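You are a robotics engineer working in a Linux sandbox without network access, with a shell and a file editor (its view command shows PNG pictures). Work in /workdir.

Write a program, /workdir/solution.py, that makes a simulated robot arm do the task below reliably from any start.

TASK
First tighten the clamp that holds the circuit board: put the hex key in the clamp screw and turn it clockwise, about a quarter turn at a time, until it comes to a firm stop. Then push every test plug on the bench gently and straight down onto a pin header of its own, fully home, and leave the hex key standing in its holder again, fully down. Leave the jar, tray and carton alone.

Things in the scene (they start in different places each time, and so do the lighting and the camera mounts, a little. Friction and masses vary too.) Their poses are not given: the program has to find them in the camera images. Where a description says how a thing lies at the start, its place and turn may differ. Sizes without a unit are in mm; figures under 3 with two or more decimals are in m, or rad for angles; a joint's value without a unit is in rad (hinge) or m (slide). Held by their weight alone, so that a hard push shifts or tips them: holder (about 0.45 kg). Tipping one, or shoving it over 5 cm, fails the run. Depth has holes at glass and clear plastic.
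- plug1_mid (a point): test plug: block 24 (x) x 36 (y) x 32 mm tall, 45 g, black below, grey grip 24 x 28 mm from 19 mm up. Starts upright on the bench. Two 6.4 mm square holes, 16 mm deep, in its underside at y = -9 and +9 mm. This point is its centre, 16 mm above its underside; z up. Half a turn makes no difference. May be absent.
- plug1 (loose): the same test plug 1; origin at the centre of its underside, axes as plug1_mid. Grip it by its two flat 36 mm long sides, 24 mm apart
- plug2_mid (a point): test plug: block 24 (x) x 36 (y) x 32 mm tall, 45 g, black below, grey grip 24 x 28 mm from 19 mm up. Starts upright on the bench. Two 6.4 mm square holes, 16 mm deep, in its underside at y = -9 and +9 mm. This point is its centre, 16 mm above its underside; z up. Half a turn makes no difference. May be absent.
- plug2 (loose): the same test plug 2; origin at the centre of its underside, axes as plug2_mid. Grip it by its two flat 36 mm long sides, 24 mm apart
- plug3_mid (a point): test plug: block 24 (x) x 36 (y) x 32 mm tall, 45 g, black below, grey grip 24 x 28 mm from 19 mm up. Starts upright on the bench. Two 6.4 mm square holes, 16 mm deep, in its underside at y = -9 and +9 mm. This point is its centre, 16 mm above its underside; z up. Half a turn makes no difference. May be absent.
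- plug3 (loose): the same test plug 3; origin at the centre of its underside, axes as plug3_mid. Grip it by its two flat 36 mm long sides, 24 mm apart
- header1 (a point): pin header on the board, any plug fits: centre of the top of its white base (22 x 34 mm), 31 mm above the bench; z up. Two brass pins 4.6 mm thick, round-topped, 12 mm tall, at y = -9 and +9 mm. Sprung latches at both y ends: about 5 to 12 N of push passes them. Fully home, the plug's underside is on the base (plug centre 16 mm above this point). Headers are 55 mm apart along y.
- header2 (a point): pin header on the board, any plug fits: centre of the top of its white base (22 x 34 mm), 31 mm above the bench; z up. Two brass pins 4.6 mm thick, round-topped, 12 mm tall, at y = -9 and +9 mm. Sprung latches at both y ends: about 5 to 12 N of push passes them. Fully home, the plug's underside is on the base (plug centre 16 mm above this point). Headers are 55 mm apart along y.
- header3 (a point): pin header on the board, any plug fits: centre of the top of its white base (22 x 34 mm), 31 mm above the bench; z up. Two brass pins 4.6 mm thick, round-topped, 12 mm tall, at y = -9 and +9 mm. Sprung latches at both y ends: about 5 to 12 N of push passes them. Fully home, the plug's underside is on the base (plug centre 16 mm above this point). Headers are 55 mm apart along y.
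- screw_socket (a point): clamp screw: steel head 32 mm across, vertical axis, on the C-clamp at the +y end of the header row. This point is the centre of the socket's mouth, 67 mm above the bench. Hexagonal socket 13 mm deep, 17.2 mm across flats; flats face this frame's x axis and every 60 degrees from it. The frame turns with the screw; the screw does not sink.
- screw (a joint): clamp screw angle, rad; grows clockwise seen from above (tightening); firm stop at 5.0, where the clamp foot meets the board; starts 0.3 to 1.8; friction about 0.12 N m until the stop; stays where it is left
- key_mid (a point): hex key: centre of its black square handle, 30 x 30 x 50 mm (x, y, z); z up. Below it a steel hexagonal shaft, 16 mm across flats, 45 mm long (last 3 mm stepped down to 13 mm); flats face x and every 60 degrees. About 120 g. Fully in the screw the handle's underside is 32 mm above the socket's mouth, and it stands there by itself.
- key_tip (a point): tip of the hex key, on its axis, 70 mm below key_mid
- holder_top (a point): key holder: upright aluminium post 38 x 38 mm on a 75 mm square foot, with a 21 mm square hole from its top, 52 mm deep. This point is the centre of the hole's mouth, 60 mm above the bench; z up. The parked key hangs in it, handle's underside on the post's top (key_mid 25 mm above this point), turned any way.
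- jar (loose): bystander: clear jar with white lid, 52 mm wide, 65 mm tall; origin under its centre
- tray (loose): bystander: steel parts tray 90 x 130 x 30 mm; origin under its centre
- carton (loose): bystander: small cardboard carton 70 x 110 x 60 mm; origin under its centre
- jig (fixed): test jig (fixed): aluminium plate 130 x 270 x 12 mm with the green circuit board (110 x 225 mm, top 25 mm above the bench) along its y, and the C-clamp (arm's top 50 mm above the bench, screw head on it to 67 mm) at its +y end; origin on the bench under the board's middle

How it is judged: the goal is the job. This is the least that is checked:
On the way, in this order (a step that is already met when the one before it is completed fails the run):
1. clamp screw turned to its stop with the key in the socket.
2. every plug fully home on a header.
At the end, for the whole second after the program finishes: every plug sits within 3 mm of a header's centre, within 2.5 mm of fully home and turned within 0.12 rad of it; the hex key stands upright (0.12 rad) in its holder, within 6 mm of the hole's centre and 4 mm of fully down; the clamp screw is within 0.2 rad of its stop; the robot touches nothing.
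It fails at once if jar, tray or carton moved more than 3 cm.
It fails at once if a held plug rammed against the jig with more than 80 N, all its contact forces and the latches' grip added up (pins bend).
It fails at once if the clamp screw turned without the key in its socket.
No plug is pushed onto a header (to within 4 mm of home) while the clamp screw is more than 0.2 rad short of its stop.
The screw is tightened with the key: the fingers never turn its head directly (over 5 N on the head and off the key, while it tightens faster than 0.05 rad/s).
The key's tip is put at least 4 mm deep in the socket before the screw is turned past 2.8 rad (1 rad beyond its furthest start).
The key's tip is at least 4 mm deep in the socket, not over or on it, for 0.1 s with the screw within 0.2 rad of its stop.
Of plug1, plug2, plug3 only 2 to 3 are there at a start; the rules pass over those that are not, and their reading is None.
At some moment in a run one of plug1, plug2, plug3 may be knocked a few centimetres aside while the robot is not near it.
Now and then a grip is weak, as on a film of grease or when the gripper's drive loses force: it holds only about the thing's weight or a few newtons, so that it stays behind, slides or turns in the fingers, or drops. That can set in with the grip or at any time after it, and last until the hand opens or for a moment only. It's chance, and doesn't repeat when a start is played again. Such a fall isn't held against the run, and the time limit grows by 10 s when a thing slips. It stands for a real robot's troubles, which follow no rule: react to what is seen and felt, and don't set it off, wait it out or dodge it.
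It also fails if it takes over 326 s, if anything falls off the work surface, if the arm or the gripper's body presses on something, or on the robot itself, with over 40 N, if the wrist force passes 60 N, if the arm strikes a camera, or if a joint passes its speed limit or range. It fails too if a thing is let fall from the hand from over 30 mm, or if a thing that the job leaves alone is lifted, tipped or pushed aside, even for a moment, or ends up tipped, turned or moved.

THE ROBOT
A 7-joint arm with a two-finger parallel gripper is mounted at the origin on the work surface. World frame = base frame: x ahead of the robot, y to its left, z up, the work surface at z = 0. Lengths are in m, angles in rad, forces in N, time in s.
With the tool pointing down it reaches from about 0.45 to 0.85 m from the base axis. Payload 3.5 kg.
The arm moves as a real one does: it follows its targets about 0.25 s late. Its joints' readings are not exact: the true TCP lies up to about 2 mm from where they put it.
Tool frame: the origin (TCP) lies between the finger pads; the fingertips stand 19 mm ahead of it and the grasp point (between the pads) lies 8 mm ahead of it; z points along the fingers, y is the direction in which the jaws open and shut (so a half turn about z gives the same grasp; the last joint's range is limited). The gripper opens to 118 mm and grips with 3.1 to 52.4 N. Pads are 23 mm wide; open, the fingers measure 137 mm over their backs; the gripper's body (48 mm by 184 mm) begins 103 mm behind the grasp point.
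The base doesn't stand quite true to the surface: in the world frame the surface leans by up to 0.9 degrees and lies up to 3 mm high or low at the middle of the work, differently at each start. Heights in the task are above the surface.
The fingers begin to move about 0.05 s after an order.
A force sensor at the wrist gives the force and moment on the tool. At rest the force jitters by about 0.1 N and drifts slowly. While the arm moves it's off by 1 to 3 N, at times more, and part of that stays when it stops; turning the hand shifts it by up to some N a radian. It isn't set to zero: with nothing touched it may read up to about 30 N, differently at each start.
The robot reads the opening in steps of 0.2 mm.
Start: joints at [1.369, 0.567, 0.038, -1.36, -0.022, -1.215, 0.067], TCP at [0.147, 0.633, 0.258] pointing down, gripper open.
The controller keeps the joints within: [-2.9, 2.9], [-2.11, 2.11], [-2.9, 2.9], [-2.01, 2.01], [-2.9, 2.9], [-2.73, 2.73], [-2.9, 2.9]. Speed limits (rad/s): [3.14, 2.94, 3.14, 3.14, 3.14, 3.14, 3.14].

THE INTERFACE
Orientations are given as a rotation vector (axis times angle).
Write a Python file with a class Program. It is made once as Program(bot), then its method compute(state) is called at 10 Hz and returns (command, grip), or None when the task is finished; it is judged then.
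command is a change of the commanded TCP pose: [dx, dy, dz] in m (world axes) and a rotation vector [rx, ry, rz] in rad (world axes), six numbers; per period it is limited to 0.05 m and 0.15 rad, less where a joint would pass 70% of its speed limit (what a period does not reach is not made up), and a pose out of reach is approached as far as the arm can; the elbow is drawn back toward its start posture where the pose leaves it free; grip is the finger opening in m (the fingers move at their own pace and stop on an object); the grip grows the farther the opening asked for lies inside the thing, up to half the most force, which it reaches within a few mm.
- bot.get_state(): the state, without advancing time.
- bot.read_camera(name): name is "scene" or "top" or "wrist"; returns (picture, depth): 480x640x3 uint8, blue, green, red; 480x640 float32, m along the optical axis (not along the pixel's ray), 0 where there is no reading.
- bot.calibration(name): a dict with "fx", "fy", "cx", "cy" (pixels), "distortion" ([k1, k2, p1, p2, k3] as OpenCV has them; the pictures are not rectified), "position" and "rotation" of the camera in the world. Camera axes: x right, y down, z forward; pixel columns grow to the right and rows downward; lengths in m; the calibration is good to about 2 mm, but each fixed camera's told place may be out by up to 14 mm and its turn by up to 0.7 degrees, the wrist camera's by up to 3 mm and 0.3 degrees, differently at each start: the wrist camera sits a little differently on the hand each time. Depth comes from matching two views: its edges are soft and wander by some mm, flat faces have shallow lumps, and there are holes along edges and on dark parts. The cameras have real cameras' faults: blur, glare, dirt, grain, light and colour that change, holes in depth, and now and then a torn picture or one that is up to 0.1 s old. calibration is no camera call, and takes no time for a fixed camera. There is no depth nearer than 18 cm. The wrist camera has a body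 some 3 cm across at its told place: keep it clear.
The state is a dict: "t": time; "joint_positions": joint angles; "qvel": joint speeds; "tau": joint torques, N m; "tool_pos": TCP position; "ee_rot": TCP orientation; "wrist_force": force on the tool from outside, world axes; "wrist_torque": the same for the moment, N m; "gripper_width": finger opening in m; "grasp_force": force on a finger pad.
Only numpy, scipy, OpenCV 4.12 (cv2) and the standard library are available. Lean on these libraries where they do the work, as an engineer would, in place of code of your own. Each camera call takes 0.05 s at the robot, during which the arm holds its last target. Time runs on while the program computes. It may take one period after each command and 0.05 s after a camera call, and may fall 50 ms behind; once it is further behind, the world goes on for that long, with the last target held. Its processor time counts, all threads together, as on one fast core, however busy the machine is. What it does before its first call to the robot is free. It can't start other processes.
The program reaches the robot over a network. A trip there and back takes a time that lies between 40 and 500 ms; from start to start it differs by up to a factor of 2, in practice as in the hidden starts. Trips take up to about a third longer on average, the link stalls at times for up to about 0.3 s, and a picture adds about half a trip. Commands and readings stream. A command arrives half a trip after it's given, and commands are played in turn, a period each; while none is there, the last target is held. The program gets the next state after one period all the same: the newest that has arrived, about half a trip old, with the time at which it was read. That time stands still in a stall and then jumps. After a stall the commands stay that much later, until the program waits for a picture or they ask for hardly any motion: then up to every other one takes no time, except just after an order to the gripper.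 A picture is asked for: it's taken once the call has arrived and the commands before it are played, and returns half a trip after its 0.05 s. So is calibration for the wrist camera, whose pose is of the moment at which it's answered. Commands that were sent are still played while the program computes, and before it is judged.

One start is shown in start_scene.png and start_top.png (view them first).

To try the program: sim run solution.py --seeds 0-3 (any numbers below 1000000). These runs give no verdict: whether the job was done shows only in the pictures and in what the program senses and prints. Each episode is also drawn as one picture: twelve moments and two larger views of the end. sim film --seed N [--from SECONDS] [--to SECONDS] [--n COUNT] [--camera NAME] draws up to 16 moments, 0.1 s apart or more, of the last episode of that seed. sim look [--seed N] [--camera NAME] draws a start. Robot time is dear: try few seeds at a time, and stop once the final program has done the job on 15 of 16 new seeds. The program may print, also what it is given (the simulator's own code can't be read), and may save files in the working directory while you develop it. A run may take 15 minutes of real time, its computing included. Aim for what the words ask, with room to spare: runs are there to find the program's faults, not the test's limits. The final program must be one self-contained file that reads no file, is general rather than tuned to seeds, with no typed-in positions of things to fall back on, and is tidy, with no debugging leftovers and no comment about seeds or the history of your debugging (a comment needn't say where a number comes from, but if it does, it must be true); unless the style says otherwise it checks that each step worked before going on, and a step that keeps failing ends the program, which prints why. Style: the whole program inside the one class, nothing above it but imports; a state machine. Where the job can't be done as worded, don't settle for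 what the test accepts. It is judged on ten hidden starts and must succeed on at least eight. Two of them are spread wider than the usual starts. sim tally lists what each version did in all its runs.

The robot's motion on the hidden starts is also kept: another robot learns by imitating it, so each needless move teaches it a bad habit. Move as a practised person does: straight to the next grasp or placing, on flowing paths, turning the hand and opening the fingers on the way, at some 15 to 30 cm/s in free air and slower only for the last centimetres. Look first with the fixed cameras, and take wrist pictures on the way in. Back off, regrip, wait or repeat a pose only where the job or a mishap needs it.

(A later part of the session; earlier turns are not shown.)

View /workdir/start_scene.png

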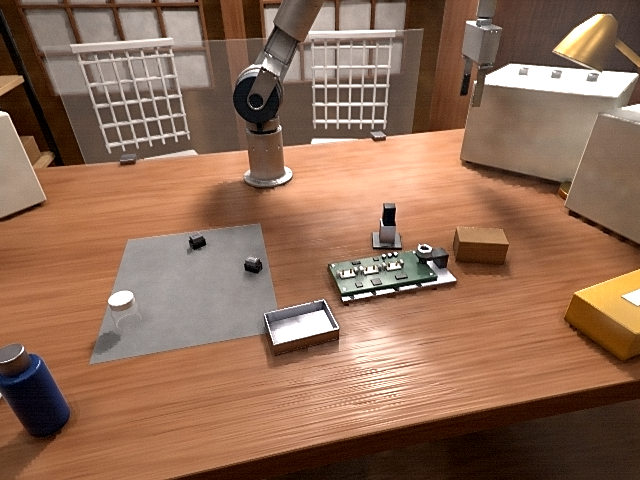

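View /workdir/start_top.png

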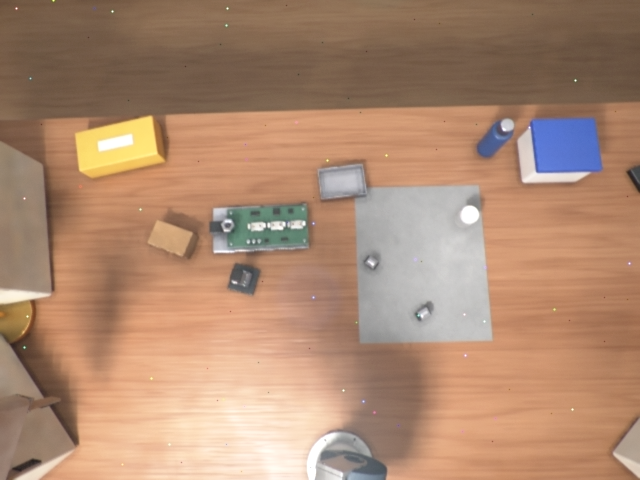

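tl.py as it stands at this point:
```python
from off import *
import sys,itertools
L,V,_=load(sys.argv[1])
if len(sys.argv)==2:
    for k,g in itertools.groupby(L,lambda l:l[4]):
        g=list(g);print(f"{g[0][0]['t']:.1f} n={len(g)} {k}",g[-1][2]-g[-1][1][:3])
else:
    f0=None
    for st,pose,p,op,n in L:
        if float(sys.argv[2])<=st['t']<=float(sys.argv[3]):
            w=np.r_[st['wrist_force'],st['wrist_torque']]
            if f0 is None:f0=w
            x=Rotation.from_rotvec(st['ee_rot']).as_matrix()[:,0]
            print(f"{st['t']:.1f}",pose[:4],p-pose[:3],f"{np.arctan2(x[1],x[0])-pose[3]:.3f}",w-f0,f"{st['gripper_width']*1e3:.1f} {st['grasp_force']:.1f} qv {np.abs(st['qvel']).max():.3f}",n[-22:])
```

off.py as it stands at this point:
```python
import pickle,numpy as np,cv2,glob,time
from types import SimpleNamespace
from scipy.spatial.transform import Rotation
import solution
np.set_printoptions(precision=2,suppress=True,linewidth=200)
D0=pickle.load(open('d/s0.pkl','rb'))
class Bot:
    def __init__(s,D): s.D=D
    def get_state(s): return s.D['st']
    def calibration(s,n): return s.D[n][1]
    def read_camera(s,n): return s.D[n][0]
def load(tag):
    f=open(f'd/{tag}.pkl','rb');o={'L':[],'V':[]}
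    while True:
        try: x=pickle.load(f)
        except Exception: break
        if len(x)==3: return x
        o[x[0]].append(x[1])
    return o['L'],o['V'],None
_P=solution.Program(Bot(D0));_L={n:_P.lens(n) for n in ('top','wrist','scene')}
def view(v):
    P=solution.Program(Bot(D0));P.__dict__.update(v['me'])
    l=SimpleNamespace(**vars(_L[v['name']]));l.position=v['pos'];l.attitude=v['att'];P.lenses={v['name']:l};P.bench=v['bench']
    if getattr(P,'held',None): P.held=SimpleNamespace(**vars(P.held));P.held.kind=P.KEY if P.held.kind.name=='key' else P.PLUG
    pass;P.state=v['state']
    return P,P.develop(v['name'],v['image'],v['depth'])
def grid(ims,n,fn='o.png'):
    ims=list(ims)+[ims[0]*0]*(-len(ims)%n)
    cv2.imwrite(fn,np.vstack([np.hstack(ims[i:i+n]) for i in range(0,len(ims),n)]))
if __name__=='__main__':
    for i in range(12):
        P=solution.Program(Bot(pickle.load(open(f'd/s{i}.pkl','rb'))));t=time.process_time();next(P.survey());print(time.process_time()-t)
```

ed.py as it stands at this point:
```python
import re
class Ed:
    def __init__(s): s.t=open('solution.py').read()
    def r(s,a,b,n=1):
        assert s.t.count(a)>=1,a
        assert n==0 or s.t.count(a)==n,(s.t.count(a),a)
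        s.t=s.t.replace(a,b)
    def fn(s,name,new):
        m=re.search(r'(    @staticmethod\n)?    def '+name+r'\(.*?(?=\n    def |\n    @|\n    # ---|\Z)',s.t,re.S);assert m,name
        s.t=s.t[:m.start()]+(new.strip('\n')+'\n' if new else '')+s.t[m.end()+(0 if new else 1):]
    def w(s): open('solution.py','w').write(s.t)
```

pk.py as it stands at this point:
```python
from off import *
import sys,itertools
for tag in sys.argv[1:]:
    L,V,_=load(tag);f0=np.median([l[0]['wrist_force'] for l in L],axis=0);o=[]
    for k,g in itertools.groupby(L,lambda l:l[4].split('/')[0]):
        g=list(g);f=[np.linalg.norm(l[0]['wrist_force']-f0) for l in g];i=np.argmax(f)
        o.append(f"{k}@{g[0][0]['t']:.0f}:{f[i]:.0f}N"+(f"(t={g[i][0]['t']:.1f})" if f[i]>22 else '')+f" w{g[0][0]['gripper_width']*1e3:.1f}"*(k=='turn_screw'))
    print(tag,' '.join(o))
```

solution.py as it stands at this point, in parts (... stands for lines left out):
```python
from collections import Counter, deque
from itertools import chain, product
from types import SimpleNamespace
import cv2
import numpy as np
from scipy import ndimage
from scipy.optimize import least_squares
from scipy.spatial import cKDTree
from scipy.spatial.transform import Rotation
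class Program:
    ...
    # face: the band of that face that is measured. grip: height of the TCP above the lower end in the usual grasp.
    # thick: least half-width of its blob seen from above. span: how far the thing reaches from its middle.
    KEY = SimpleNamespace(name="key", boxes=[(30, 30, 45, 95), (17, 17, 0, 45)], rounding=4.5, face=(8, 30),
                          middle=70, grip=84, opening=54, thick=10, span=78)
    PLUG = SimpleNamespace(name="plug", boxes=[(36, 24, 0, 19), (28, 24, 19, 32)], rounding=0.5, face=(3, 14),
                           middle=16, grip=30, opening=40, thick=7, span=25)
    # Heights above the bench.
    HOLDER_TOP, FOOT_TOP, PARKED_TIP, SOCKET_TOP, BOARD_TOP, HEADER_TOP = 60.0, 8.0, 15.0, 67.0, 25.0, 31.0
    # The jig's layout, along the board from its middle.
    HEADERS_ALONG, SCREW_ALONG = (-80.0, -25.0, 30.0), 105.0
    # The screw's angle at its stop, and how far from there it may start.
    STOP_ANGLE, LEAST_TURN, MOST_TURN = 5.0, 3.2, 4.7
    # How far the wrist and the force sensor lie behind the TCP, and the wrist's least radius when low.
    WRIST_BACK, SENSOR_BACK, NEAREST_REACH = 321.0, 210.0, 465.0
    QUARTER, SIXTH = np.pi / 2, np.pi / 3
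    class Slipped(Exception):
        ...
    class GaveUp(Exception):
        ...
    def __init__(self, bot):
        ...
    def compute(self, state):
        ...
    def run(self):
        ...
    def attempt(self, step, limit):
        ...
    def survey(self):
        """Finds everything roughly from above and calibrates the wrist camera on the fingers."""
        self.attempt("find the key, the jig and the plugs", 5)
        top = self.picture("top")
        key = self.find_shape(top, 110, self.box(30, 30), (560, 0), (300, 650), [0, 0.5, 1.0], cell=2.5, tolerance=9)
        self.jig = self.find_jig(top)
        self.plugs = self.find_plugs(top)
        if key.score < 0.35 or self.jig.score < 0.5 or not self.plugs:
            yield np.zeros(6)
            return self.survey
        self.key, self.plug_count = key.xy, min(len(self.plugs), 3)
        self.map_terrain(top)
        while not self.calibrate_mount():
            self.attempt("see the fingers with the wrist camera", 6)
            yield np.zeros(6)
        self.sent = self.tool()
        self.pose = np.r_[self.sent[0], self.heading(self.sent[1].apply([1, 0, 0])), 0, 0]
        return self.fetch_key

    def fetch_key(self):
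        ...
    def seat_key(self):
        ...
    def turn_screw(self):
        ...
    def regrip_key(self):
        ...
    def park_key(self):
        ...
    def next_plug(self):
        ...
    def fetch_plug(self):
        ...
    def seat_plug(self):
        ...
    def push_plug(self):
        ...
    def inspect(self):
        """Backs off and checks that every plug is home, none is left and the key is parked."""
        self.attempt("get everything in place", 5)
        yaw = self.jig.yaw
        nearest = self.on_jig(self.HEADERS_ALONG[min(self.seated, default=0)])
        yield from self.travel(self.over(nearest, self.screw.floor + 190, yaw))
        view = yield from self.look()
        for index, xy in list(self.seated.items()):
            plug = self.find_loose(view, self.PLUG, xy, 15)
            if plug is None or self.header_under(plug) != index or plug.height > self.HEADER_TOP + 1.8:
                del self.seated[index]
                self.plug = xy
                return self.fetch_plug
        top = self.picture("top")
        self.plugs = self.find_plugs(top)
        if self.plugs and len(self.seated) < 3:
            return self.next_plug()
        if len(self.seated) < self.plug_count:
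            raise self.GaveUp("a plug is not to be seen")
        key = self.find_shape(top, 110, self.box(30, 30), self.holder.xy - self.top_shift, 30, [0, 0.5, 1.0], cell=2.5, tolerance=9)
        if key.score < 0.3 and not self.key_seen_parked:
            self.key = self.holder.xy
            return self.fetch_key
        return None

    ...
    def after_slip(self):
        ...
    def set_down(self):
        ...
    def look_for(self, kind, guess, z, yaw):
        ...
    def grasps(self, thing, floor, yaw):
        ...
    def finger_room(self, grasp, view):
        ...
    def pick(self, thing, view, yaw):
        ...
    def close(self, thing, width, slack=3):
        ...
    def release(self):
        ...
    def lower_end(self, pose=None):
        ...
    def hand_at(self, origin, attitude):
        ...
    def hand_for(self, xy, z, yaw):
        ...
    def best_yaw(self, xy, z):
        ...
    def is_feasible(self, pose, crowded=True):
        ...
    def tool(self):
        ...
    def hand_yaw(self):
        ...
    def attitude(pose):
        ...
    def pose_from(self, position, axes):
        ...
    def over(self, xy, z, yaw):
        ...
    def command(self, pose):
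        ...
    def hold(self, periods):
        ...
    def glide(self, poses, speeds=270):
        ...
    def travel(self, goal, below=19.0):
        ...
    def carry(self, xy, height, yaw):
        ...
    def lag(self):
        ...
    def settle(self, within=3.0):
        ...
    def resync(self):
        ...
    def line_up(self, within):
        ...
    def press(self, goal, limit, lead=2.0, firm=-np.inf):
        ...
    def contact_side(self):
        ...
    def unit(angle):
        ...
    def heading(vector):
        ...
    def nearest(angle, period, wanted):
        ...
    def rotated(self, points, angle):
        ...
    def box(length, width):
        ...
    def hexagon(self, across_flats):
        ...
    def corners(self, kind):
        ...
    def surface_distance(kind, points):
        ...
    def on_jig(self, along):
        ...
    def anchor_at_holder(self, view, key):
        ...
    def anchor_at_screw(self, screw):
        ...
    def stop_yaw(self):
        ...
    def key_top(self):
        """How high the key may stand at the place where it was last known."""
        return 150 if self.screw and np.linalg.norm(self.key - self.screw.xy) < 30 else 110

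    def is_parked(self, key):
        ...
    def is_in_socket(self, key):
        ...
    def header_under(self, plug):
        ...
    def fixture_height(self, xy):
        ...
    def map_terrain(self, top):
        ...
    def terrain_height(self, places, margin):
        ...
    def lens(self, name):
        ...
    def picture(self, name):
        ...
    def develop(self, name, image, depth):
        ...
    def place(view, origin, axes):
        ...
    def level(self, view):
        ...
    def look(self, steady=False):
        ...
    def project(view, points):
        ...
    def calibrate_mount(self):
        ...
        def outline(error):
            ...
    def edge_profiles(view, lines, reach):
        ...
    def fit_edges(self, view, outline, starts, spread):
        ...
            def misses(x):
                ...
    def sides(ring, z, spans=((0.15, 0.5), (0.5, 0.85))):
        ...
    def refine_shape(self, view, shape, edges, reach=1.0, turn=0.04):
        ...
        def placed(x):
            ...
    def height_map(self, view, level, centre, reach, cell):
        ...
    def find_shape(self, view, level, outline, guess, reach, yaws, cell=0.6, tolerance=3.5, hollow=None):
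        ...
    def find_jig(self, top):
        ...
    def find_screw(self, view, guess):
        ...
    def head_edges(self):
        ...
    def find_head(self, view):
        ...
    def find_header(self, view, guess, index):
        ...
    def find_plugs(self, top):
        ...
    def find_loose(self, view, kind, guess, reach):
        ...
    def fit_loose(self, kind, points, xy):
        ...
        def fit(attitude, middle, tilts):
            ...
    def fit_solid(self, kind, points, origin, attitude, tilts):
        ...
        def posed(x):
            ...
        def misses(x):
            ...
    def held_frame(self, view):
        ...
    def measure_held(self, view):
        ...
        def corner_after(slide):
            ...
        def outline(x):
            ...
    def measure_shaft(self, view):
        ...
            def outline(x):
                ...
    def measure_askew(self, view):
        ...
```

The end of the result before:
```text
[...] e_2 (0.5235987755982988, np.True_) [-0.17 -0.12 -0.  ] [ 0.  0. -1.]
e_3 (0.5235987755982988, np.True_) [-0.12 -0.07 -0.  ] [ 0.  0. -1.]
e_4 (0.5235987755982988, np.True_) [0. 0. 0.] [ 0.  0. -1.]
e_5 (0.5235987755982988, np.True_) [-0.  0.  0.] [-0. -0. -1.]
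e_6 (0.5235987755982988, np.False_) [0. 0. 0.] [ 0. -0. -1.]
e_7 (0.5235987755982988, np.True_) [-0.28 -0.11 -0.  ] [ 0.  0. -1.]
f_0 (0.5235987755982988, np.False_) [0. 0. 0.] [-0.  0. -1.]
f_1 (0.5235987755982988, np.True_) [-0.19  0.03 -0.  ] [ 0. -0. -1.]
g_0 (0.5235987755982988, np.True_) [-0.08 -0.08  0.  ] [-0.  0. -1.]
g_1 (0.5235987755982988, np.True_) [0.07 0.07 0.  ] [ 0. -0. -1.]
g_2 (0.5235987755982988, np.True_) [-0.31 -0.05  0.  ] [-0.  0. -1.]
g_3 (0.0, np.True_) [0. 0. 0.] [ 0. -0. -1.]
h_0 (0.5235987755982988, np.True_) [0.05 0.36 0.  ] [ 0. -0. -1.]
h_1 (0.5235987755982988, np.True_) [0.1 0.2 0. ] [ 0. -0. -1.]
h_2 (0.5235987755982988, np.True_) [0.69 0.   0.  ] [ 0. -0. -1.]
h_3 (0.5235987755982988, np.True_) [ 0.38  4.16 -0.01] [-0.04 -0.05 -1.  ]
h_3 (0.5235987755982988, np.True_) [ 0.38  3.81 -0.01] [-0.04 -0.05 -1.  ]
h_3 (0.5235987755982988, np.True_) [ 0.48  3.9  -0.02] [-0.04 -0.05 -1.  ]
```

```bash
cd /workdir && python3 tl.py h_3 141 171 | awk 'NR%2==0' | cut -c1-150; python3 - <<'E'
from off import *
for tag in 'g_0 g_1 g_2 g_3 h_0 h_1 h_2 h_3 e_1 e_2 e_3 e_4 e_5'.split():
    L,V,_=load(tag)
    for v in V:
        if v['name']=='top' and v['where'].startswith('inspect'):
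            P,w=view(v);h=P.height_map(w,110,P.holder.xy-P.top_shift,12,2)[2];print(tag,np.isnan(h).mean().round(2),np.percentile(np.nan_to_num(h,nan=110),[10,50,75,90]))
E
```

```text
141.2 [635.64 124.59 151.64   1.94] [-0.13 -0.13  1.66] 0.040 [ 0.18  0.08  0.02  0.02 -0.09  0.  ] 30.4 25.5 qv 0.006 turn_screw
141.4 [635.54 125.   151.64   1.76] [ 0.18 -0.55  1.74] 0.220 [-1.01 -0.34 -0.2  -0.06  0.22  0.  ] 30.4 25.4 qv 0.006 turn_screw
141.6 [635.52 125.48 151.64   1.56] [ 0.23 -0.85  1.63] 0.412 [-0.78 -0.68 -0.   -0.06  0.23 -0.  ] 30.4 25.4 qv 0.174 turn_screw
141.8 [635.59 125.95 151.64   1.36] [ 0.84 -1.01  0.77] 0.514 [-4.31 -0.02 -0.1  -0.16  0.84  0.01] 30.4 25.2 qv 0.622 turn_screw
141.9 [635.76 126.4  151.64   1.16] [ 0.31 -0.81  0.28] 0.552 [-4.01  0.2   0.13  0.05  0.94  0.1 ] 30.4 25.2 qv 0.801 turn_screw
142.2 [636.01 126.81 151.64   0.96] [ 0.14 -0.3   0.32] 0.552 [-3.29  1.05  2.06  0.17  0.89  0.17] 30.4 25.3 qv 0.861 turn_screw
142.3 [636.33 127.16 151.64   0.76] [-0.04 -0.01  0.32] 0.562 [-2.8   1.33  0.96  0.24  0.83  0.2 ] 30.4 25.3 qv 0.875 turn_screw
142.6 [636.72 127.43 151.64   0.56] [-0.08  0.4   0.36] 0.554 [-1.72  1.82  2.06  0.28  0.72  0.21] 30.4 25.3 qv 0.883 turn_screw
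142.7 [637.05 127.59 151.64   0.41] [0.01 0.73 0.41] 0.521 [-2.68  0.16  1.18  0.31  0.59  0.25] 30.4 25.3 qv 0.888 turn_screw
143.0 [637.05 127.59 151.64   0.41] [0.57 1.22 0.41] 0.305 [-1.1   1.96  0.72  0.3   0.48  0.3 ] 30.4 25.3 qv 0.892 turn_screw
143.2 [637.05 127.59 151.64   0.41] [1.15 1.42 0.44] 0.119 [-1.12  1.52  2.02  0.36  0.42  0.3 ] 30.4 25.3 qv 0.677 turn_screw
143.3 [637.05 127.59 151.64   0.41] [1.26 1.6  0.48] 0.032 [-0.42  1.59  0.27  0.35  0.28  0.32] 30.4 25.3 qv 0.260 regrip_key/hold
143.6 [637.53 126.34 149.1    0.51] [0.74 3.05 1.99] -0.093 [-0.86  0.27  9.06 -0.1   0.3   0.31] 30.4 25.4 qv 0.097 regrip_key/glide
143.8 [637.91 125.35 147.07   0.59] [1.59 4.11 4.49] -0.177 [ 0.27 -0.66  1.37 -0.31 -0.02  0.21] 49.3 0.0 qv 0.113 regrip_key/glide
143.9 [637.91 125.35 147.07   0.59] [-0.63  2.29  4.11] -0.143 [ 0.37 -0.3   1.17 -0.32  0.    0.21] 54.0 0.0 qv 0.300 regrip_key/settle
144.2 [637.91 125.35 147.07   0.59] [-0.38  0.74  2.47] -0.060 [-0.42 -0.38  0.9  -0.31  0.01  0.21] 54.0 0.0 qv 0.300 regrip_key/settle
144.3 [637.91 125.35 147.07   0.59] [-0.14 -0.01  1.28] -0.015 [-0.41 -0.59  0.95 -0.31  0.02  0.21] 54.0 0.0 qv 0.082 regrip_key/settle
144.6 [637.91 125.35 147.07   0.59] [-0.13  0.03  0.73] -0.003 [-0.11 -0.51  0.73 -0.29  0.02  0.21] 54.0 0.0 qv 0.056 regrip_key/hold
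144.8 [637.91 125.35 147.77   0.59] [-0.12  0.03  0.01] 0.001 [ 0.12 -0.56  0.84 -0.3   0.03  0.21] 54.0 0.0 qv 0.049 regrip_key/close
145.0 [637.91 125.35 149.17   0.59] [-0.11  0.01 -1.35] 0.001 [ 0.04 -0.55  0.78 -0.31  0.02  0.2 ] 50.3 0.0 qv 0.045 regrip_key/close
145.2 [637.82 125.31 148.81   0.47] [-0.12  0.03 -0.98] 0.120 [-0.02 -0.61 -0.26 -0.29  0.02  0.19] 33.1 24.6 qv 0.042 turn_screw
145.3 [637.81 125.33 148.81   0.27] [0.31 0.12 0.05] 0.320 [ 0.08 -0.59 -0.58 -0.31  0.06  0.2 ] 33.1 24.6 qv 0.046 turn_screw
145.6 [637.81 125.35 148.81   0.07] [0.37 0.19 0.61] 0.480 [-0.46 -0.73  0.4  -0.32  0.14  0.21] 33.1 24.7 qv 0.413 turn_screw
145.8 [637.81 125.37 148.81  -0.13] [-1.   -0.63  1.89] 0.543 [ 0.66  3.85 -0.63  0.66 -0.21  0.27] 33.1 24.6 qv 0.756 turn_screw
145.9 [637.81 125.39 148.81  -0.33] [-0.9  -0.34  2.05] 0.559 [ 0.81  3.27  0.71  0.65 -0.07  0.4 ] 33.3 25.0 qv 0.864 turn_screw
146.2 [637.82 125.4  148.81  -0.53] [-0.57 -0.25  2.01] 0.553 [-0.37  2.69  2.38  0.69 -0.04  0.43] 33.3 25.0 qv 0.894 turn_screw
146.4 [637.83 125.42 148.81  -0.73] [-0.38 -0.18  2.04] 0.554 [ 0.44  3.47  2.83  0.7  -0.13  0.44] 33.3 25.1 qv 0.906 turn_screw
146.6 [637.85 125.43 148.81  -0.93] [-0.25 -0.19  2.05] 0.554 [ 0.66  2.67  3.    0.68 -0.18  0.45] 33.3 25.1 qv 0.913 turn_screw
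146.8 [637.85 125.44 148.81  -0.98] [-0.13 -0.28  2.07] 0.404 [ 0.28  2.13  2.09  0.65 -0.18  0.47] 33.3 25.1 qv 0.920 turn_screw
147.0 [637.85 125.44 148.81  -0.98] [-0.08 -0.37  2.09] 0.205 [ 1.4   2.35  3.37  0.61 -0.15  0.48] 33.3 25.2 qv 0.889 turn_screw
147.2 [637.85 125.44 148.81  -0.98] [ 0.03 -0.79  2.07] 0.060 [ 1.03  3.05  3.55  0.53 -0.12  0.45] 33.1 25.2 qv 0.436 turn_screw
147.4 [637.85 125.43 148.77  -0.94] [-0.02 -0.5   1.89] -0.029 [ 1.08  1.07 11.88  0.3  -0.17  0.45] 33.1 25.1 qv 0.159 regrip_key/glide
147.6 [637.86 125.43 148.58  -0.74] [0.36 0.44 0.64] -0.237 [-0.28 -2.1   0.12 -0.5   0.25  0.33] 35.7 0.0 qv 0.107 regrip_key/glide
147.8 [637.87 125.41 148.36  -0.5 ] [-0.04  0.09  0.76] -0.470 [-0.25 -1.58  1.12 -0.52  0.21  0.31] 53.6 0.0 qv 0.153 regrip_key/glide
147.9 [637.87 125.4  148.14  -0.26] [-1.09 -0.26  1.08] -0.616 [ 0.84 -1.27  0.18 -0.51  0.2   0.33] 54.0 0.0 qv 0.617 regrip_key/glide
148.2 [637.88 125.39 147.91  -0.02] [-1.16 -0.29  1.13] -0.652 [ 0.82 -1.88  0.13 -0.49  0.16  0.33] 54.0 0.0 qv 0.906 regrip_key/glide
148.3 [637.89 125.38 147.69   0.22] [-1.13 -0.37  1.21] -0.671 [-0.28 -0.3   0.28 -0.47  0.12  0.33] 54.0 0.0 qv 0.982 regrip_key/glide
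148.6 [637.89 125.37 147.47   0.46] [-1.08 -0.4   1.22] -0.663 [ 0.19 -1.46  0.68 -0.45  0.08  0.31] 54.0 0.0 qv 1.011 regrip_key/glide
148.8 [637.9  125.36 147.24   0.7 ] [-1.04 -0.42  1.3 ] -0.663 [ 1.2  -1.    0.55 -0.41  0.05  0.28] 54.0 0.0 qv 1.027 regrip_key/glide
149.0 [637.91 125.36 147.09   0.86] [-1.03 -0.49  1.24] -0.584 [ 0.35 -0.53  1.04 -0.35  0.03  0.26] 54.0 0.0 qv 1.041 regrip_key/glide
149.2 [637.91 125.35 147.07   0.88] [-0.94 -0.51  1.06] -0.364 [ 0.54 -0.46 -0.7  -0.31  0.02  0.22] 54.0 0.0 qv 1.039 regrip_key/settle
149.4 [637.91 125.35 147.07   0.88] [-0.88 -0.44  0.97] -0.153 [ 0.47 -0.7   1.12 -0.26  0.03  0.17] 54.0 0.0 qv 0.761 regrip_key/settle
149.6 [637.91 125.35 147.07   0.88] [-0.79 -0.51  0.98] -0.042 [ 0.57 -0.54  1.08 -0.25  0.04  0.16] 54.0 0.0 qv 0.296 regrip_key/settle
149.8 [637.91 125.35 147.07   0.88] [-0.14 -0.48  0.95] -0.007 [-0.32 -0.32  0.75 -0.22  0.03  0.15] 54.0 0.0 qv 0.105 regrip_key/hold
149.9 [637.91 125.35 147.07   0.88] [-1.37 -2.04  0.89] -0.002 [ 0.59 -0.48  0.84 -0.24  0.03  0.14] 54.0 0.0 qv 0.077 regrip_key/line_up
150.2 [637.91 125.35 147.07   0.88] [-1.55 -0.72  1.85] 0.000 [-0.01 -0.39  1.32 -0.22  0.03  0.15] 54.0 0.0 qv 0.064 regrip_key/line_up
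150.3 [637.91 125.35 147.77   0.88] [-0.64 -0.11  0.91] 0.000 [-0.18 -0.09  0.78 -0.23  0.03  0.16] 54.0 0.0 qv 0.057 regrip_key/close
150.6 [637.91 125.35 149.17   0.88] [-0.14  0.05 -1.26] 0.000 [ 0.06 -0.57  0.73 -0.24  0.03  0.14] 50.3 0.0 qv 0.052 regrip_key/close
150.8 [637.91 125.36 148.86   0.76] [ 0.    0.13 -0.93] 0.120 [-0.04 -0.36 -0.23 -0.24  0.05  0.15] 33.7 24.5 qv 0.046 turn_screw
151.0 [637.92 125.36 148.86   0.56] [ 0.66  0.26 -0.01] 0.319 [-0.18 -0.5  -0.4  -0.26  0.07  0.15] 33.7 24.5 qv 0.048 turn_screw
151.2 [637.92 125.36 148.86   0.42] [0.74 0.25 0.75] 0.410 [-0.64 -0.97 -0.49 -0.26  0.13  0.16] 33.7 24.5 qv 0.386 turn_screw
151.3 [637.92 125.36 148.86   0.36] [0.6  0.18 0.52] 0.337 [-0.66 -0.81  0.49 -0.29  0.27  0.18] 33.7 24.5 qv 0.706 turn_screw
151.6 [637.92 125.36 148.86   0.31] [0.65 0.33 0.49] 0.219 [-0.39 -0.34  0.49 -0.3   0.33  0.35] 33.7 24.9 qv 0.594 turn_screw
151.8 [637.92 125.36 148.86   0.26] [0.64 0.39 0.51] 0.161 [-0.87 -0.72  0.99 -0.34  0.35  0.35] 33.7 24.9 qv 0.349 turn_screw
152.0 [637.92 125.36 148.86   0.21] [0.41 0.45 0.5 ] 0.143 [-0.   -1.02 -0.72 -0.27  0.21  0.36] 33.7 24.8 qv 0.258 turn_screw
152.2 [637.92 125.36 148.86   0.16] [0.24 0.44 0.57] 0.139 [ 0.24 -0.18 -1.89 -0.1   0.07  0.37] 33.7 24.8 qv 0.231 turn_screw
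152.4 [637.92 125.36 148.86   0.11] [0.1  0.43 0.6 ] 0.138 [ 0.47  0.37 -2.81  0.05 -0.01  0.38] 33.7 24.8 qv 0.227 turn_screw
152.5 [637.92 125.36 148.86   0.06] [0.04 0.45 0.63] 0.141 [ 1.19  1.2  -3.11  0.21 -0.09  0.38] 33.7 24.7 qv 0.228 turn_screw
152.8 [637.92 125.35 148.86   0.01] [-0.01  0.48  0.63] 0.139 [ 1.32  1.13 -3.91  0.36 -0.19  0.39] 33.7 24.7 qv 0.228 turn_screw
153.0 [637.92 125.35 148.86  -0.04] [0.02 0.45 0.67] 0.137 [ 1.63  2.28 -4.44  0.52 -0.26  0.4 ] 33.7 24.7 qv 0.230 turn_screw
153.2 [637.92 125.35 148.86  -0.09] [0.03 0.46 0.69] 0.139 [ 1.65  3.14 -4.88  0.67 -0.33  0.4 ] 33.7 24.7 qv 0.231 turn_screw
153.4 [637.92 125.35 148.86  -0.14] [0.03 0.47 0.68] 0.137 [ 1.66  3.56 -5.55  0.81 -0.43  0.41] 33.7 24.7 qv 0.232 turn_screw
153.6 [637.92 125.35 148.86  -0.19] [0.09 0.41 0.75] 0.137 [ 2.14  3.55 -5.99  0.92 -0.5   0.42] 33.7 24.7 qv 0.233 turn_screw
153.8 [637.92 125.35 148.86  -0.24] [0.14 0.38 0.75] 0.139 [ 2.8   2.7  -5.74  0.91 -0.54  0.41] 33.7 24.7 qv 0.235 turn_screw
154.0 [637.92 125.35 148.86  -0.29] [0.19 0.37 0.76] 0.137 [ 2.74  3.21 -5.93  0.88 -0.56  0.42] 33.7 24.8 qv 0.236 turn_screw
154.2 [637.92 125.35 148.86  -0.34] [0.25 0.4  0.81] 0.137 [ 2.1   3.12 -5.7   0.88 -0.57  0.43] 33.7 24.8 qv 0.238 turn_screw
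154.3 [637.92 125.35 148.86  -0.39] [0.29 0.42 0.82] 0.139 [ 2.91  3.6  -6.41  0.87 -0.6   0.44] 33.7 24.8 qv 0.239 turn_screw
154.6 [637.92 125.35 148.86  -0.44] [0.34 0.34 0.82] 0.137 [ 2.08  3.31 -5.82  0.84 -0.62  0.43] 33.7 24.8 qv 0.240 turn_screw
154.8 [637.92 125.35 148.86  -0.49] [0.36 0.36 0.81] 0.137 [ 2.65  3.21 -5.72  0.81 -0.63  0.43] 33.7 24.8 qv 0.240 turn_screw
155.0 [637.92 125.35 148.86  -0.54] [0.42 0.29 0.83] 0.137 [ 3.08  3.2  -5.54  0.79 -0.65  0.44] 33.7 24.8 qv 0.241 turn_screw
155.2 [637.92 125.35 148.86  -0.59] [0.44 0.29 0.85] 0.139 [ 2.84  2.65 -5.42  0.76 -0.65  0.45] 33.7 24.8 qv 0.241 turn_screw
155.3 [637.92 125.35 148.86  -0.64] [0.48 0.23 0.86] 0.139 [ 3.21  2.58 -5.67  0.73 -0.65  0.44] 33.7 24.8 qv 0.243 turn_screw
155.6 [637.92 125.35 148.86  -0.69] [0.51 0.18 0.89] 0.137 [ 3.04  2.72 -5.09  0.69 -0.66  0.46] 33.7 24.9 qv 0.243 turn_screw
155.8 [637.92 125.35 148.86  -0.69] [0.54 0.16 0.88] 0.094 [ 2.53  1.89 -5.66  0.66 -0.67  0.44] 33.7 24.9 qv 0.243 turn_screw
155.9 [637.92 125.35 148.86  -0.69] [0.52 0.1  0.92] 0.044 [ 3.05  2.22 -5.23  0.65 -0.69  0.46] 33.7 24.9 qv 0.233 regrip_key/hold
156.2 [637.91 125.35 148.74  -0.57] [0.51 0.07 1.01] -0.111 [ 2.58  2.45 -5.03  0.6  -0.67  0.44] 33.7 24.9 qv 0.101 regrip_key/glide
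156.3 [637.91 125.35 148.52  -0.33] [-0.25 -0.93  1.29] -0.360 [ 0.37 -1.8   1.   -0.51  0.15  0.33] 50.7 0.0 qv 0.063 regrip_key/glide
156.6 [637.91 125.35 148.29  -0.09] [0.39 0.48 0.53] -0.559 [ 0.25 -1.61  0.93 -0.49  0.14  0.33] 54.0 0.0 qv 0.372 regrip_key/glide
156.8 [637.91 125.35 148.06   0.15] [-0.46 -0.2   0.88] -0.647 [ 0.66 -0.8   1.18 -0.49  0.13  0.33] 54.0 0.0 qv 0.831 regrip_key/glide
157.0 [637.91 125.35 147.84   0.39] [-0.37 -0.35  0.95] -0.659 [-0.26 -1.77  0.51 -0.45  0.08  0.3 ] 54.0 0.0 qv 0.986 regrip_key/glide
157.1 [637.91 125.35 147.61   0.63] [-0.39 -0.46  0.93] -0.683 [ 0.42 -0.6   1.09 -0.41  0.04  0.29] 54.0 0.0 qv 1.027 regrip_key/glide
157.3 [637.91 125.35 147.38   0.87] [-0.36 -0.55  0.91] -0.675 [ 1.07 -1.38  0.27 -0.37  0.03  0.26] 54.0 0.0 qv 1.046 regrip_key/glide
157.6 [637.91 125.35 147.17   1.1 ] [-0.34 -0.61  0.88] -0.664 [-0.04 -0.86  0.33 -0.32  0.03  0.23] 54.0 0.0 qv 1.059 regrip_key/glide
157.7 [637.91 125.35 147.07   1.19] [-0.16 -0.65  0.79] -0.534 [ 0.7  -0.75  0.23 -0.27  0.02  0.18] 54.0 0.0 qv 1.069 regrip_key/glide
157.9 [637.91 125.35 147.07   1.19] [ 0.22 -0.53  0.53] -0.287 [-0.59 -0.34  0.29 -0.22  0.03  0.15] 54.0 0.0 qv 1.020 regrip_key/settle
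158.2 [637.91 125.35 147.07   1.19] [ 0.6  -0.41  0.46] -0.103 [ 0.18 -0.79  1.18 -0.19  0.06  0.11] 54.0 0.0 qv 0.613 regrip_key/settle
158.4 [637.91 125.35 147.07   1.19] [ 0.66 -0.41  0.42] -0.022 [-0.26 -0.69  0.57 -0.18  0.07  0.1 ] 54.0 0.0 qv 0.211 regrip_key/settle
158.6 [637.91 125.35 147.07   1.19] [-0.41 -2.16 -0.01] -0.005 [-0.16 -0.8   1.06 -0.18  0.06  0.09] 54.0 0.0 qv 0.110 regrip_key/settle
158.8 [637.91 125.35 147.07   1.19] [-2.44 -1.22 -0.5 ] -0.001 [-0.11 -0.04  0.8  -0.18  0.09  0.09] 54.0 0.0 qv 0.094 regrip_key/settle
159.0 [637.91 125.35 147.07   1.19] [-1.17 -0.27  1.25] 0.000 [ 0.03 -0.38  1.05 -0.19  0.07  0.09] 54.0 0.0 qv 0.086 regrip_key/settle
159.1 [637.91 125.35 147.07   1.19] [-0.16 -0.01  2.7 ] 0.000 [-0.15 -0.38  1.01 -0.17  0.08  0.09] 54.0 0.0 qv 0.080 regrip_key/settle
159.3 [637.91 125.35 147.07   1.19] [-0.02  0.03  2.09] 0.000 [-0.5  -0.32  0.68 -0.2   0.08  0.1 ] 54.0 0.0 qv 0.072 regrip_key/settle
159.6 [637.91 125.35 147.07   1.19] [-0.13 -0.04  0.97] -0.000 [-0.36 -0.18  0.65 -0.19  0.07  0.1 ] 54.0 0.0 qv 0.067 regrip_key/hold
159.8 [637.91 125.35 147.77   1.19] [-0.13 -0.    0.12] -0.000 [-0.46 -0.35  0.93 -0.18  0.07  0.1 ] 54.0 0.0 qv 0.062 regrip_key/close
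159.9 [637.91 125.35 149.17   1.19] [-0.13  0.01 -1.36] -0.000 [-0.36 -0.3   0.8  -0.19  0.08  0.1 ] 51.3 0.0 qv 0.058 regrip_key/close
160.2 [637.88 125.3  148.83   1.14] [-0.07  0.09 -0.97] 0.050 [-0.12 -0.32 -0.4  -0.2  -0.01  0.09] 32.0 24.1 qv 0.053 turn_screw
160.3 [637.88 125.3  148.83   1.09] [ 0.49  0.31 -0.04] 0.100 [-0.5  -0.17 -0.44 -0.19  0.08  0.1 ] 32.0 24.1 qv 0.051 turn_screw
160.6 [637.88 125.3  148.83   1.04] [0.74 0.3  0.82] 0.131 [ 0.21 -0.26 -0.4  -0.2   0.09  0.1 ] 32.0 24.1 qv 0.129 turn_screw
160.8 [637.87 125.31 148.83   0.99] [0.64 0.24 0.61] 0.138 [-0.39 -0.84 -0.54 -0.2   0.09  0.1 ] 32.0 24.1 qv 0.181 turn_screw
161.0 [637.87 125.31 148.83   0.94] [0.29 0.07 0.7 ] 0.137 [-0.16 -1.11 -0.85 -0.25  0.03  0.11] 32.0 24.1 qv 0.195 turn_screw
161.1 [637.87 125.31 148.83   0.89] [0.2  0.02 0.77] 0.141 [ 0.22 -0.78 -0.3  -0.25 -0.07  0.14] 32.0 24.1 qv 0.199 turn_screw
161.4 [637.87 125.31 148.83   0.84] [0.11 0.06 0.79] 0.137 [ 0.84 -0.2  -0.72 -0.26 -0.11  0.25] 32.0 24.5 qv 0.205 turn_screw
161.6 [637.87 125.31 148.83   0.79] [0.03 0.07 0.79] 0.139 [ 0.12 -0.94 -0.3  -0.24 -0.12  0.26] 32.0 24.5 qv 0.208 turn_screw
161.8 [637.86 125.32 148.83   0.74] [-0.01  0.09  0.8 ] 0.137 [ 0.53 -1.18  0.51 -0.21 -0.12  0.26] 32.0 24.5 qv 0.210 turn_screw
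162.0 [637.86 125.32 148.83   0.69] [-0.06  0.15  0.81] 0.137 [ 0.33 -0.18  0.05 -0.16 -0.09  0.28] 32.0 24.5 qv 0.214 turn_screw
162.2 [637.86 125.32 148.83   0.64] [-0.07  0.16  0.8 ] 0.137 [-0.11 -0.22  0.76 -0.1  -0.08  0.29] 32.0 24.5 qv 0.215 turn_screw
162.4 [637.86 125.32 148.83   0.59] [-0.06  0.22  0.84] 0.137 [ 0.27  0.16  1.22 -0.01 -0.04  0.29] 32.0 24.5 qv 0.219 turn_screw
162.6 [637.86 125.32 148.83   0.54] [-0.1   0.23  0.8 ] 0.137 [ 0.42  0.5   2.19  0.09 -0.03  0.31] 32.0 24.5 qv 0.220 turn_screw
162.8 [637.86 125.33 148.83   0.49] [-0.08  0.26  0.8 ] 0.139 [ 1.15  1.21  1.9   0.19 -0.01  0.3 ] 32.0 24.5 qv 0.222 turn_screw
162.9 [637.85 125.33 148.83   0.44] [-0.07  0.29  0.81] 0.139 [ 0.37  1.44  3.01  0.3  -0.01  0.31] 32.0 24.5 qv 0.225 turn_screw
163.2 [637.85 125.33 148.83   0.39] [-0.05  0.31  0.79] 0.139 [0.77 1.96 3.36 0.41 0.   0.33] 32.0 24.5 qv 0.227 turn_screw
163.3 [637.85 125.34 148.83   0.34] [-0.04  0.37  0.79] 0.139 [ 0.9   2.51  2.96  0.54 -0.02  0.35] 32.0 24.5 qv 0.228 turn_screw
163.6 [637.85 125.34 148.83   0.29] [-0.    0.34  0.83] 0.137 [ 0.69  2.52  3.49  0.68 -0.05  0.34] 32.0 24.5 qv 0.230 turn_screw
163.8 [637.85 125.34 148.83   0.27] [-0.85 -0.72  0.29] 0.114 [-0.09  1.37  1.7   0.14  0.17  0.39] 30.4 8.5 qv 0.231 after_slip/hold
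163.9 [637.85 125.34 148.83   0.27] [-0.39 -0.48  0.5 ] 0.064 [-0.81  0.39  0.17 -0.02  0.22  0.43] 31.2 8.4 qv 0.233 after_slip/hold
164.1 [637.83 125.33 165.83   0.27] [  0.11  -0.96 -16.14] 0.020 [-0.12 -1.2   1.03 -0.36  0.03  0.25] 49.1 0.0 qv 0.148 /look_for/travel/glide
164.4 [636.93 123.97 193.72   0.32] [  1.01   0.44 -44.04] -0.049 [ 0.27 -0.51  1.3  -0.35  0.03  0.25] 54.0 0.0 qv 0.048 /look_for/travel/glide
164.6 [633.36 118.49 202.72   0.52] [  2.38   8.09 -51.05] -0.255 [ 0.03 -0.12 -1.02 -0.34  0.05  0.25] 54.0 0.0 qv 0.135 /look_for/travel/glide
164.8 [629.14 112.14 207.45   0.76] [  8.    14.08 -32.14] -0.480 [ 0.35 -1.19  0.96 -0.35  0.04  0.23] 54.0 0.0 qv 0.217 /look_for/travel/glide
165.0 [625.68 107.09 211.27   0.96] [ 10.68  15.83 -15.47] -0.566 [ 0.53 -0.89  1.43 -0.34  0.05  0.23] 54.0 0.0 qv 0.747 /look_for/travel/glide
165.2 [625.02 106.13 212.     1.  ] [11.65 12.14 -4.62] -0.403 [-0.14 -0.47  2.4  -0.29  0.04  0.19] 54.0 0.0 qv 1.018 for/look/resync/settle
165.4 [625.02 106.13 212.     1.  ] [7.62 6.11 0.76] -0.187 [-0.61 -0.79 -0.08 -0.27  0.08  0.17] 54.0 0.0 qv 0.880 for/look/resync/settle
165.6 [625.02 106.13 212.     1.  ] [5.33 2.44 3.77] -0.057 [ 0.26 -0.65  0.76 -0.24  0.07  0.14] 54.0 0.0 qv 0.378 for/look/resync/settle
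165.8 [625.02 106.13 212.     1.  ] [2.74 1.01 2.86] -0.013 [-0.42 -0.25  0.79 -0.22  0.05  0.13] 54.0 0.0 qv 0.105 for/look/resync/settle
166.3 [627.87 110.   207.02   0.88] [-2.41 -5.13  6.93] 0.119 [ 0.39 -0.31  0.77 -0.23  0.08  0.13] 54.0 0.0 qv 0.022 fetch_key/pick/glide
166.5 [633.5  117.83 197.06   0.64] [ -8.62 -11.79  16.9 ] 0.357 [-0.02 -0.05  0.95 -0.22  0.05  0.13] 54.0 0.0 qv 0.135 fetch_key/pick/glide
166.7 [637.51 123.57 182.65   0.46] [-15.18 -15.95  25.86] 0.448 [-0.72 -0.52  0.33 -0.24  0.09  0.13] 54.0 0.0 qv 0.658 fetch_key/pick/glide
166.9 [638.12 124.45 160.69   0.44] [-13.01 -11.21  39.55] 0.289 [-1.29  0.34  0.54 -0.27  0.03  0.18] 54.0 0.0 qv 0.957 fetch_key/pick/glide
167.1 [638.12 124.45 149.24   0.44] [-8.78 -5.09 39.05] 0.116 [ 0.65  0.01  0.09 -0.29  0.02  0.21] 54.0 0.0 qv 0.648 fetch_key/pick/glide
167.3 [638.12 124.45 147.77   0.44] [-2.67 -0.94 24.46] 0.030 [ 1.02 -0.99  1.39 -0.31  0.01  0.21] 54.0 0.0 qv 0.218 fetch_key/pick/settle
167.5 [638.12 124.45 147.77   0.44] [-0.68 -0.2   8.35] 0.006 [ 0.3  -0.15  0.17 -0.32  0.03  0.22] 54.0 0.0 qv 0.107 fetch_key/pick/settle
167.7 [638.12 124.45 147.77   0.44] [-0.47 -0.3   2.92] -0.000 [ 0.24 -0.53  0.84 -0.33  0.04  0.23] 54.0 0.0 qv 0.035 fetch_key/pick/close
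167.7 [638.12 124.45 149.17   0.44] [-0.47 -0.31  1.41] -0.001 [ 0.36 -0.54  0.76 -0.32  0.04  0.23] 54.0 0.0 qv 0.033 fetch_key/pick/close
168.1 [638.12 124.45 149.87   0.44] [-0.45  1.21 -1.08] 0.000 [ 0.12 -1.13  0.75 -0.32  0.03  0.22] 51.3 0.0 qv 0.018 fetch_key/pick/close
168.3 [637.84 125.33 148.76   0.41] [-0.07 -0.3  -0.31] 0.025 [-0.63  0.14  1.82 -0.05  0.28  0.33] 29.8 26.1 qv 0.025 turn_screw
168.5 [637.84 125.33 148.76   0.39] [ 0.21 -0.05 -0.5 ] 0.051 [-1.24  1.22  2.46  0.26  0.38  0.47] 29.8 26.2 qv 0.017 rew/look/resync/settle
168.7 [637.84 125.33 148.76   0.39] [ 0.46 -0.1  -0.61] 0.050 [-1.66  1.93  3.14  0.47  0.51  0.46] 29.8 26.2 qv 0.023 rew/look/resync/settle
169.3 [637.84 125.33 148.76   0.43] [-0.12 -0.54  0.51] -0.039 [-1.49  2.74 -1.46  0.63  0.41  0.54] 30.0 26.2 qv 0.015 turn_screw/glide
169.6 [637.84 125.33 148.76   0.53] [-0.23 -0.24  0.7 ] -0.140 [-0.81  1.62 -1.58  0.36  0.34  0.47] 29.8 26.2 qv 0.001 turn_screw/glide
169.8 [637.84 125.33 152.09   0.54] [-0.82 -0.38 -2.33] -0.132 [-1.04  1.9  -2.39  0.46  0.27  0.23] 29.8 26.2 qv 0.241 key/carry/travel/glide
170.0 [637.84 125.33 168.76   0.54] [ -1.07  -0.11 -18.78] -0.053 [ 0.38 -0.48 -1.25 -0.21  0.02  0.23] 29.8 26.2 qv 0.277 key/carry/travel/glide
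170.2 [619.27 139.76 180.84   0.54] [ 17.89 -14.55 -30.08] -0.014 [-2.73 -1.33 -6.03 -0.58  0.92  0.28] 29.8 26.2 qv 0.088 key/carry/travel/glide
170.4 [572.66 171.12 181.47   0.54] [ 63.17 -46.22 -21.21] -0.004 [ 0.01 -0.43 -1.09 -0.31  0.08  0.2 ] 29.8 26.2 qv 0.228 key/carry/travel/glide
170.6 [521.89 198.2  180.92   0.54] [108.   -66.29  -2.98] -0.004 [ 2.09 -1.99 -0.09 -0.37 -0.12  0.2 ] 29.8 26.2 qv 0.215 key/carry/travel/glide
170.8 [470.39 218.89 180.36   0.54] [125.51 -61.79   2.13] 0.005 [ 0.1  -1.2  -1.86 -0.3   0.01  0.19] 29.8 26.2 qv 0.470 key/carry/travel/glide
g_0 0.09 [ 33.32 108.76 110.36 112.24]
g_1 0.14 [ 92.83 107.57 110.   111.14]
g_2 0.07 [ 77.98 107.04 110.   111.48]
g_3 0.24 [ 12.38 109.58 110.   112.3 ]
h_0 0.17 [102.66 108.98 110.08 111.51]
h_1 0.11 [ 88.1  107.2  110.   110.67]
h_2 0.01 [ 70.91 109.78 111.9  113.94]
h_3 0.02 [674.29 700.69 716.98 718.68]
h_3 0.08 [672.91 703.26 717.46 719.81]
e_1 0.11 [ 90.95 108.47 110.   111.28]
e_2 0.36 [ 97.69 110.   110.   112.43]
e_3 0.2 [ 95.4  109.29 110.   110.89]
e_4 0.1 [ 88.33 109.31 110.6  112.87]
e_5 0.17 [ 84.99 108.64 110.   111.89]
```

```bash
cd /workdir && python3 - <<'E'
from ed import Ed
e=Ed()
e.r('''        key = self.find_shape(top, 110, self.box(30, 30), self.holder.xy - self.top_shift, 30, [0, 0.5, 1.0], cell=2.5, tolerance=9)
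        if key.score < 0.3 and not self.key_seen_parked:''','''        over_holder = self.height_map(top, self.PARKED_TOP, self.holder.xy - self.top_shift, 12, 2)[2]
        if np.mean(over_holder < self.PARKED_TOP - 15) > 0.6 and not self.key_seen_parked:''')
e.r('''    HOLDER_TOP, FOOT_TOP, PARKED_TIP, SOCKET_TOP, BOARD_TOP, HEADER_TOP = 60.0, 8.0, 15.0, 67.0, 25.0, 31.0
''','''    HOLDER_TOP, FOOT_TOP, PARKED_TIP, PARKED_TOP = 60.0, 8.0, 15.0, 110.0
    SOCKET_TOP, BOARD_TOP, HEADER_TOP = 67.0, 25.0, 31.0
''')
e.r("        key = self.find_shape(top, 110, self.box(30, 30), (560, 0), (300, 650), [0, 0.5, 1.0], cell=2.5, tolerance=9)",
"        key = self.find_shape(top, self.PARKED_TOP, self.box(30, 30), (560, 0), (300, 650), [0, 0.5, 1.0], cell=2.5, tolerance=9)")
e.r("< 30 else 110","< 30 else self.PARKED_TOP")
e.r("Backs off and checks that every plug is home, none is left and the key is parked.","Backs off and checks that every plug is home, none is left and the holder is not empty.")
e.w()
E
python3 -m pyflakes solution.py; python3 mkdev.py i aft.py; sim run dev.py --seeds 105,108-110 > i.txt || sim run --help; grep -v "^ *==" i.txt | sed -E 's/([0-9]\.[0-9]{3})[0-9]+/\1/g'; python3 pk.py i_0 i_1 i_2 i_3
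```

```text
seed 105: ran (135.63 s, 1.5 s of it while the program computed)
  peaks (forces smoothed over 0.04 s; joint_speed as a share of its limit): {'wrist_N': 20.25, 'joint_speed': 0.43}
  printed:
    LOG /workdir/d/i_0.pkl
    press seat_key -0.1 0.6
    press seat_key 0.2 0.7
    felt 4.112 -0.033
    press park_key 0.0 0.6
    press park_key 7.4 4.2
    press push_plug 16.6 3.8
    press push_plug 17.9 5.1
    press push_plug 5.8 0.6
    press push_plug 18.4 5.7
    AFTER screw short of stop -0.076
    AFTER key 14.558 0.0 [-0.26 -0.5 ]
    Done: clamp tight, key parked, all plugs home.
seed 108: ran (121.42 s, 1.13 s of it while the program computed)
  peaks (forces smoothed over 0.04 s; joint_speed as a share of its limit): {'wrist_N': 21.11, 'joint_speed': 0.34}
  printed:
    LOG /workdir/d/i_2.pkl
    press seat_key 0.1 0.7
    press seat_key 9.0 5.4
    press seat_key 0.6 0.5
    press seat_key 7.3 5.3
    press seat_key -0.2 0.3
    press seat_key 7.7 5.5
    press seat_key 0.2 0.6
    press seat_key 6.8 5.5
    press seat_key 5.9 0.8
    press seat_key -0.1 0.6
    press seat_key -0.1 0.5
    felt 4.112 0.030
    press park_key 0.1 0.6
    press park_key 4.6 3.3
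    press push_plug 16.3 5.4
    press push_plug 16.0 4.2
    press push_plug 18.6 3.9
    AFTER screw short of stop -0.003
    AFTER key 15.137 0.0 [-0.43  0.14]
    Done: clamp tight, key parked, all plugs home.
seed 109: ran (103.25 s, 1.25 s of it while the program computed)
  peaks (forces smoothed over 0.04 s; joint_speed as a share of its limit): {'wrist_N': 28.75, 'joint_speed': 0.32}
  printed:
    LOG /workdir/d/i_1.pkl
    press seat_key -0.0 0.7
    press seat_key 0.2 0.7
    felt 4.112 -0.008
    press park_key -0.2 0.2
    press park_key 5.5 3.3
    press push_plug 18.3 4.9
    press push_plug 17.5 4.6
    press push_plug 16.5 4.0
    AFTER screw short of stop -0.020
    AFTER key 14.994 0.0 [-0.83 -0.33]
    Done: clamp tight, key parked, all plugs home.
seed 110: ran (86.43 s, 0.87 s of it while the program computed)
  peaks (forces smoothed over 0.04 s; joint_speed as a share of its limit): {'wrist_N': 19.29, 'joint_speed': 0.33}
  printed:
    LOG /workdir/d/i_3.pkl
    press seat_key -0.3 0.6
    press seat_key 0.0 0.3
    felt 2.741 0.020
    press park_key 0.1 0.4
    press park_key 4.0 4.1
    press push_plug 16.4 5.2
    press push_plug 16.4 4.5
    press push_plug 19.9 4.9
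    AFTER screw short of stop -0.019
    AFTER key 14.537 0.0 [-0.18  0.52]
    Done: clamp tight, key parked, all plugs home.
seed 105 drawn, picture: /workdir/pics/film_44_105.png
seed 108 drawn, picture: /workdir/pics/film_44_108.png
seed 109 drawn, picture: /workdir/pics/film_44_109.png
seed 110 drawn, picture: /workdir/pics/film_44_110.png
4 run
i_0 fetch_key@1:3N seat_key@6:3N turn_screw@18:8N w29.8 regrip_key@21:12N turn_screw@24:13N w31.8 regrip_key@26:5N turn_screw@30:11N w30.4 regrip_key@36:6N turn_screw@39:8N w30.4 park_key@47:15N fetch_plug@58:3N seat_plug@64:4N push_plug@68:19N fetch_plug@77:3N seat_plug@82:4N push_plug@86:21N fetch_plug@93:3N seat_plug@99:3N push_plug@103:7N fetch_plug@113:2N seat_plug@117:8N push_plug@120:20N inspect@128:3N
i_1 fetch_key@1:3N seat_key@6:3N turn_screw@16:11N w29.8 regrip_key@18:10N turn_screw@21:5N w31.6 regrip_key@23:7N turn_screw@26:9N w29.8 regrip_key@31:8N turn_screw@34:6N w30.0 park_key@39:15N fetch_plug@51:2N seat_plug@55:8N push_plug@58:24N(t=66.5) fetch_plug@67:2N seat_plug@71:28N(t=70.9) push_plug@74:21N fetch_plug@81:4N seat_plug@85:7N push_plug@88:17N inspect@96:3N
i_2 fetch_key@1:2N seat_key@6:13N turn_screw@37:9N w29.8 regrip_key@39:9N turn_screw@42:4N w31.4 regrip_key@44:6N turn_screw@48:7N w31.8 regrip_key@54:6N turn_screw@55:13N w31.4 park_key@58:14N fetch_plug@67:3N seat_plug@73:16N push_plug@78:20N fetch_plug@83:22N seat_plug@88:7N push_plug@93:18N fetch_plug@99:4N seat_plug@104:7N push_plug@109:19N inspect@114:3N
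i_3 fetch_key@1:3N seat_key@6:3N turn_screw@14:11N w29.8 regrip_key@16:12N turn_screw@19:6N w30.2 regrip_key@21:10N turn_screw@25:3N w30.8 park_key@29:15N fetch_plug@38:3N seat_plug@43:2N push_plug@46:19N fetch_plug@52:3N seat_plug@56:5N push_plug@60:19N fetch_plug@65:3N seat_plug@70:4N push_plug@74:20N inspect@79:2N
```

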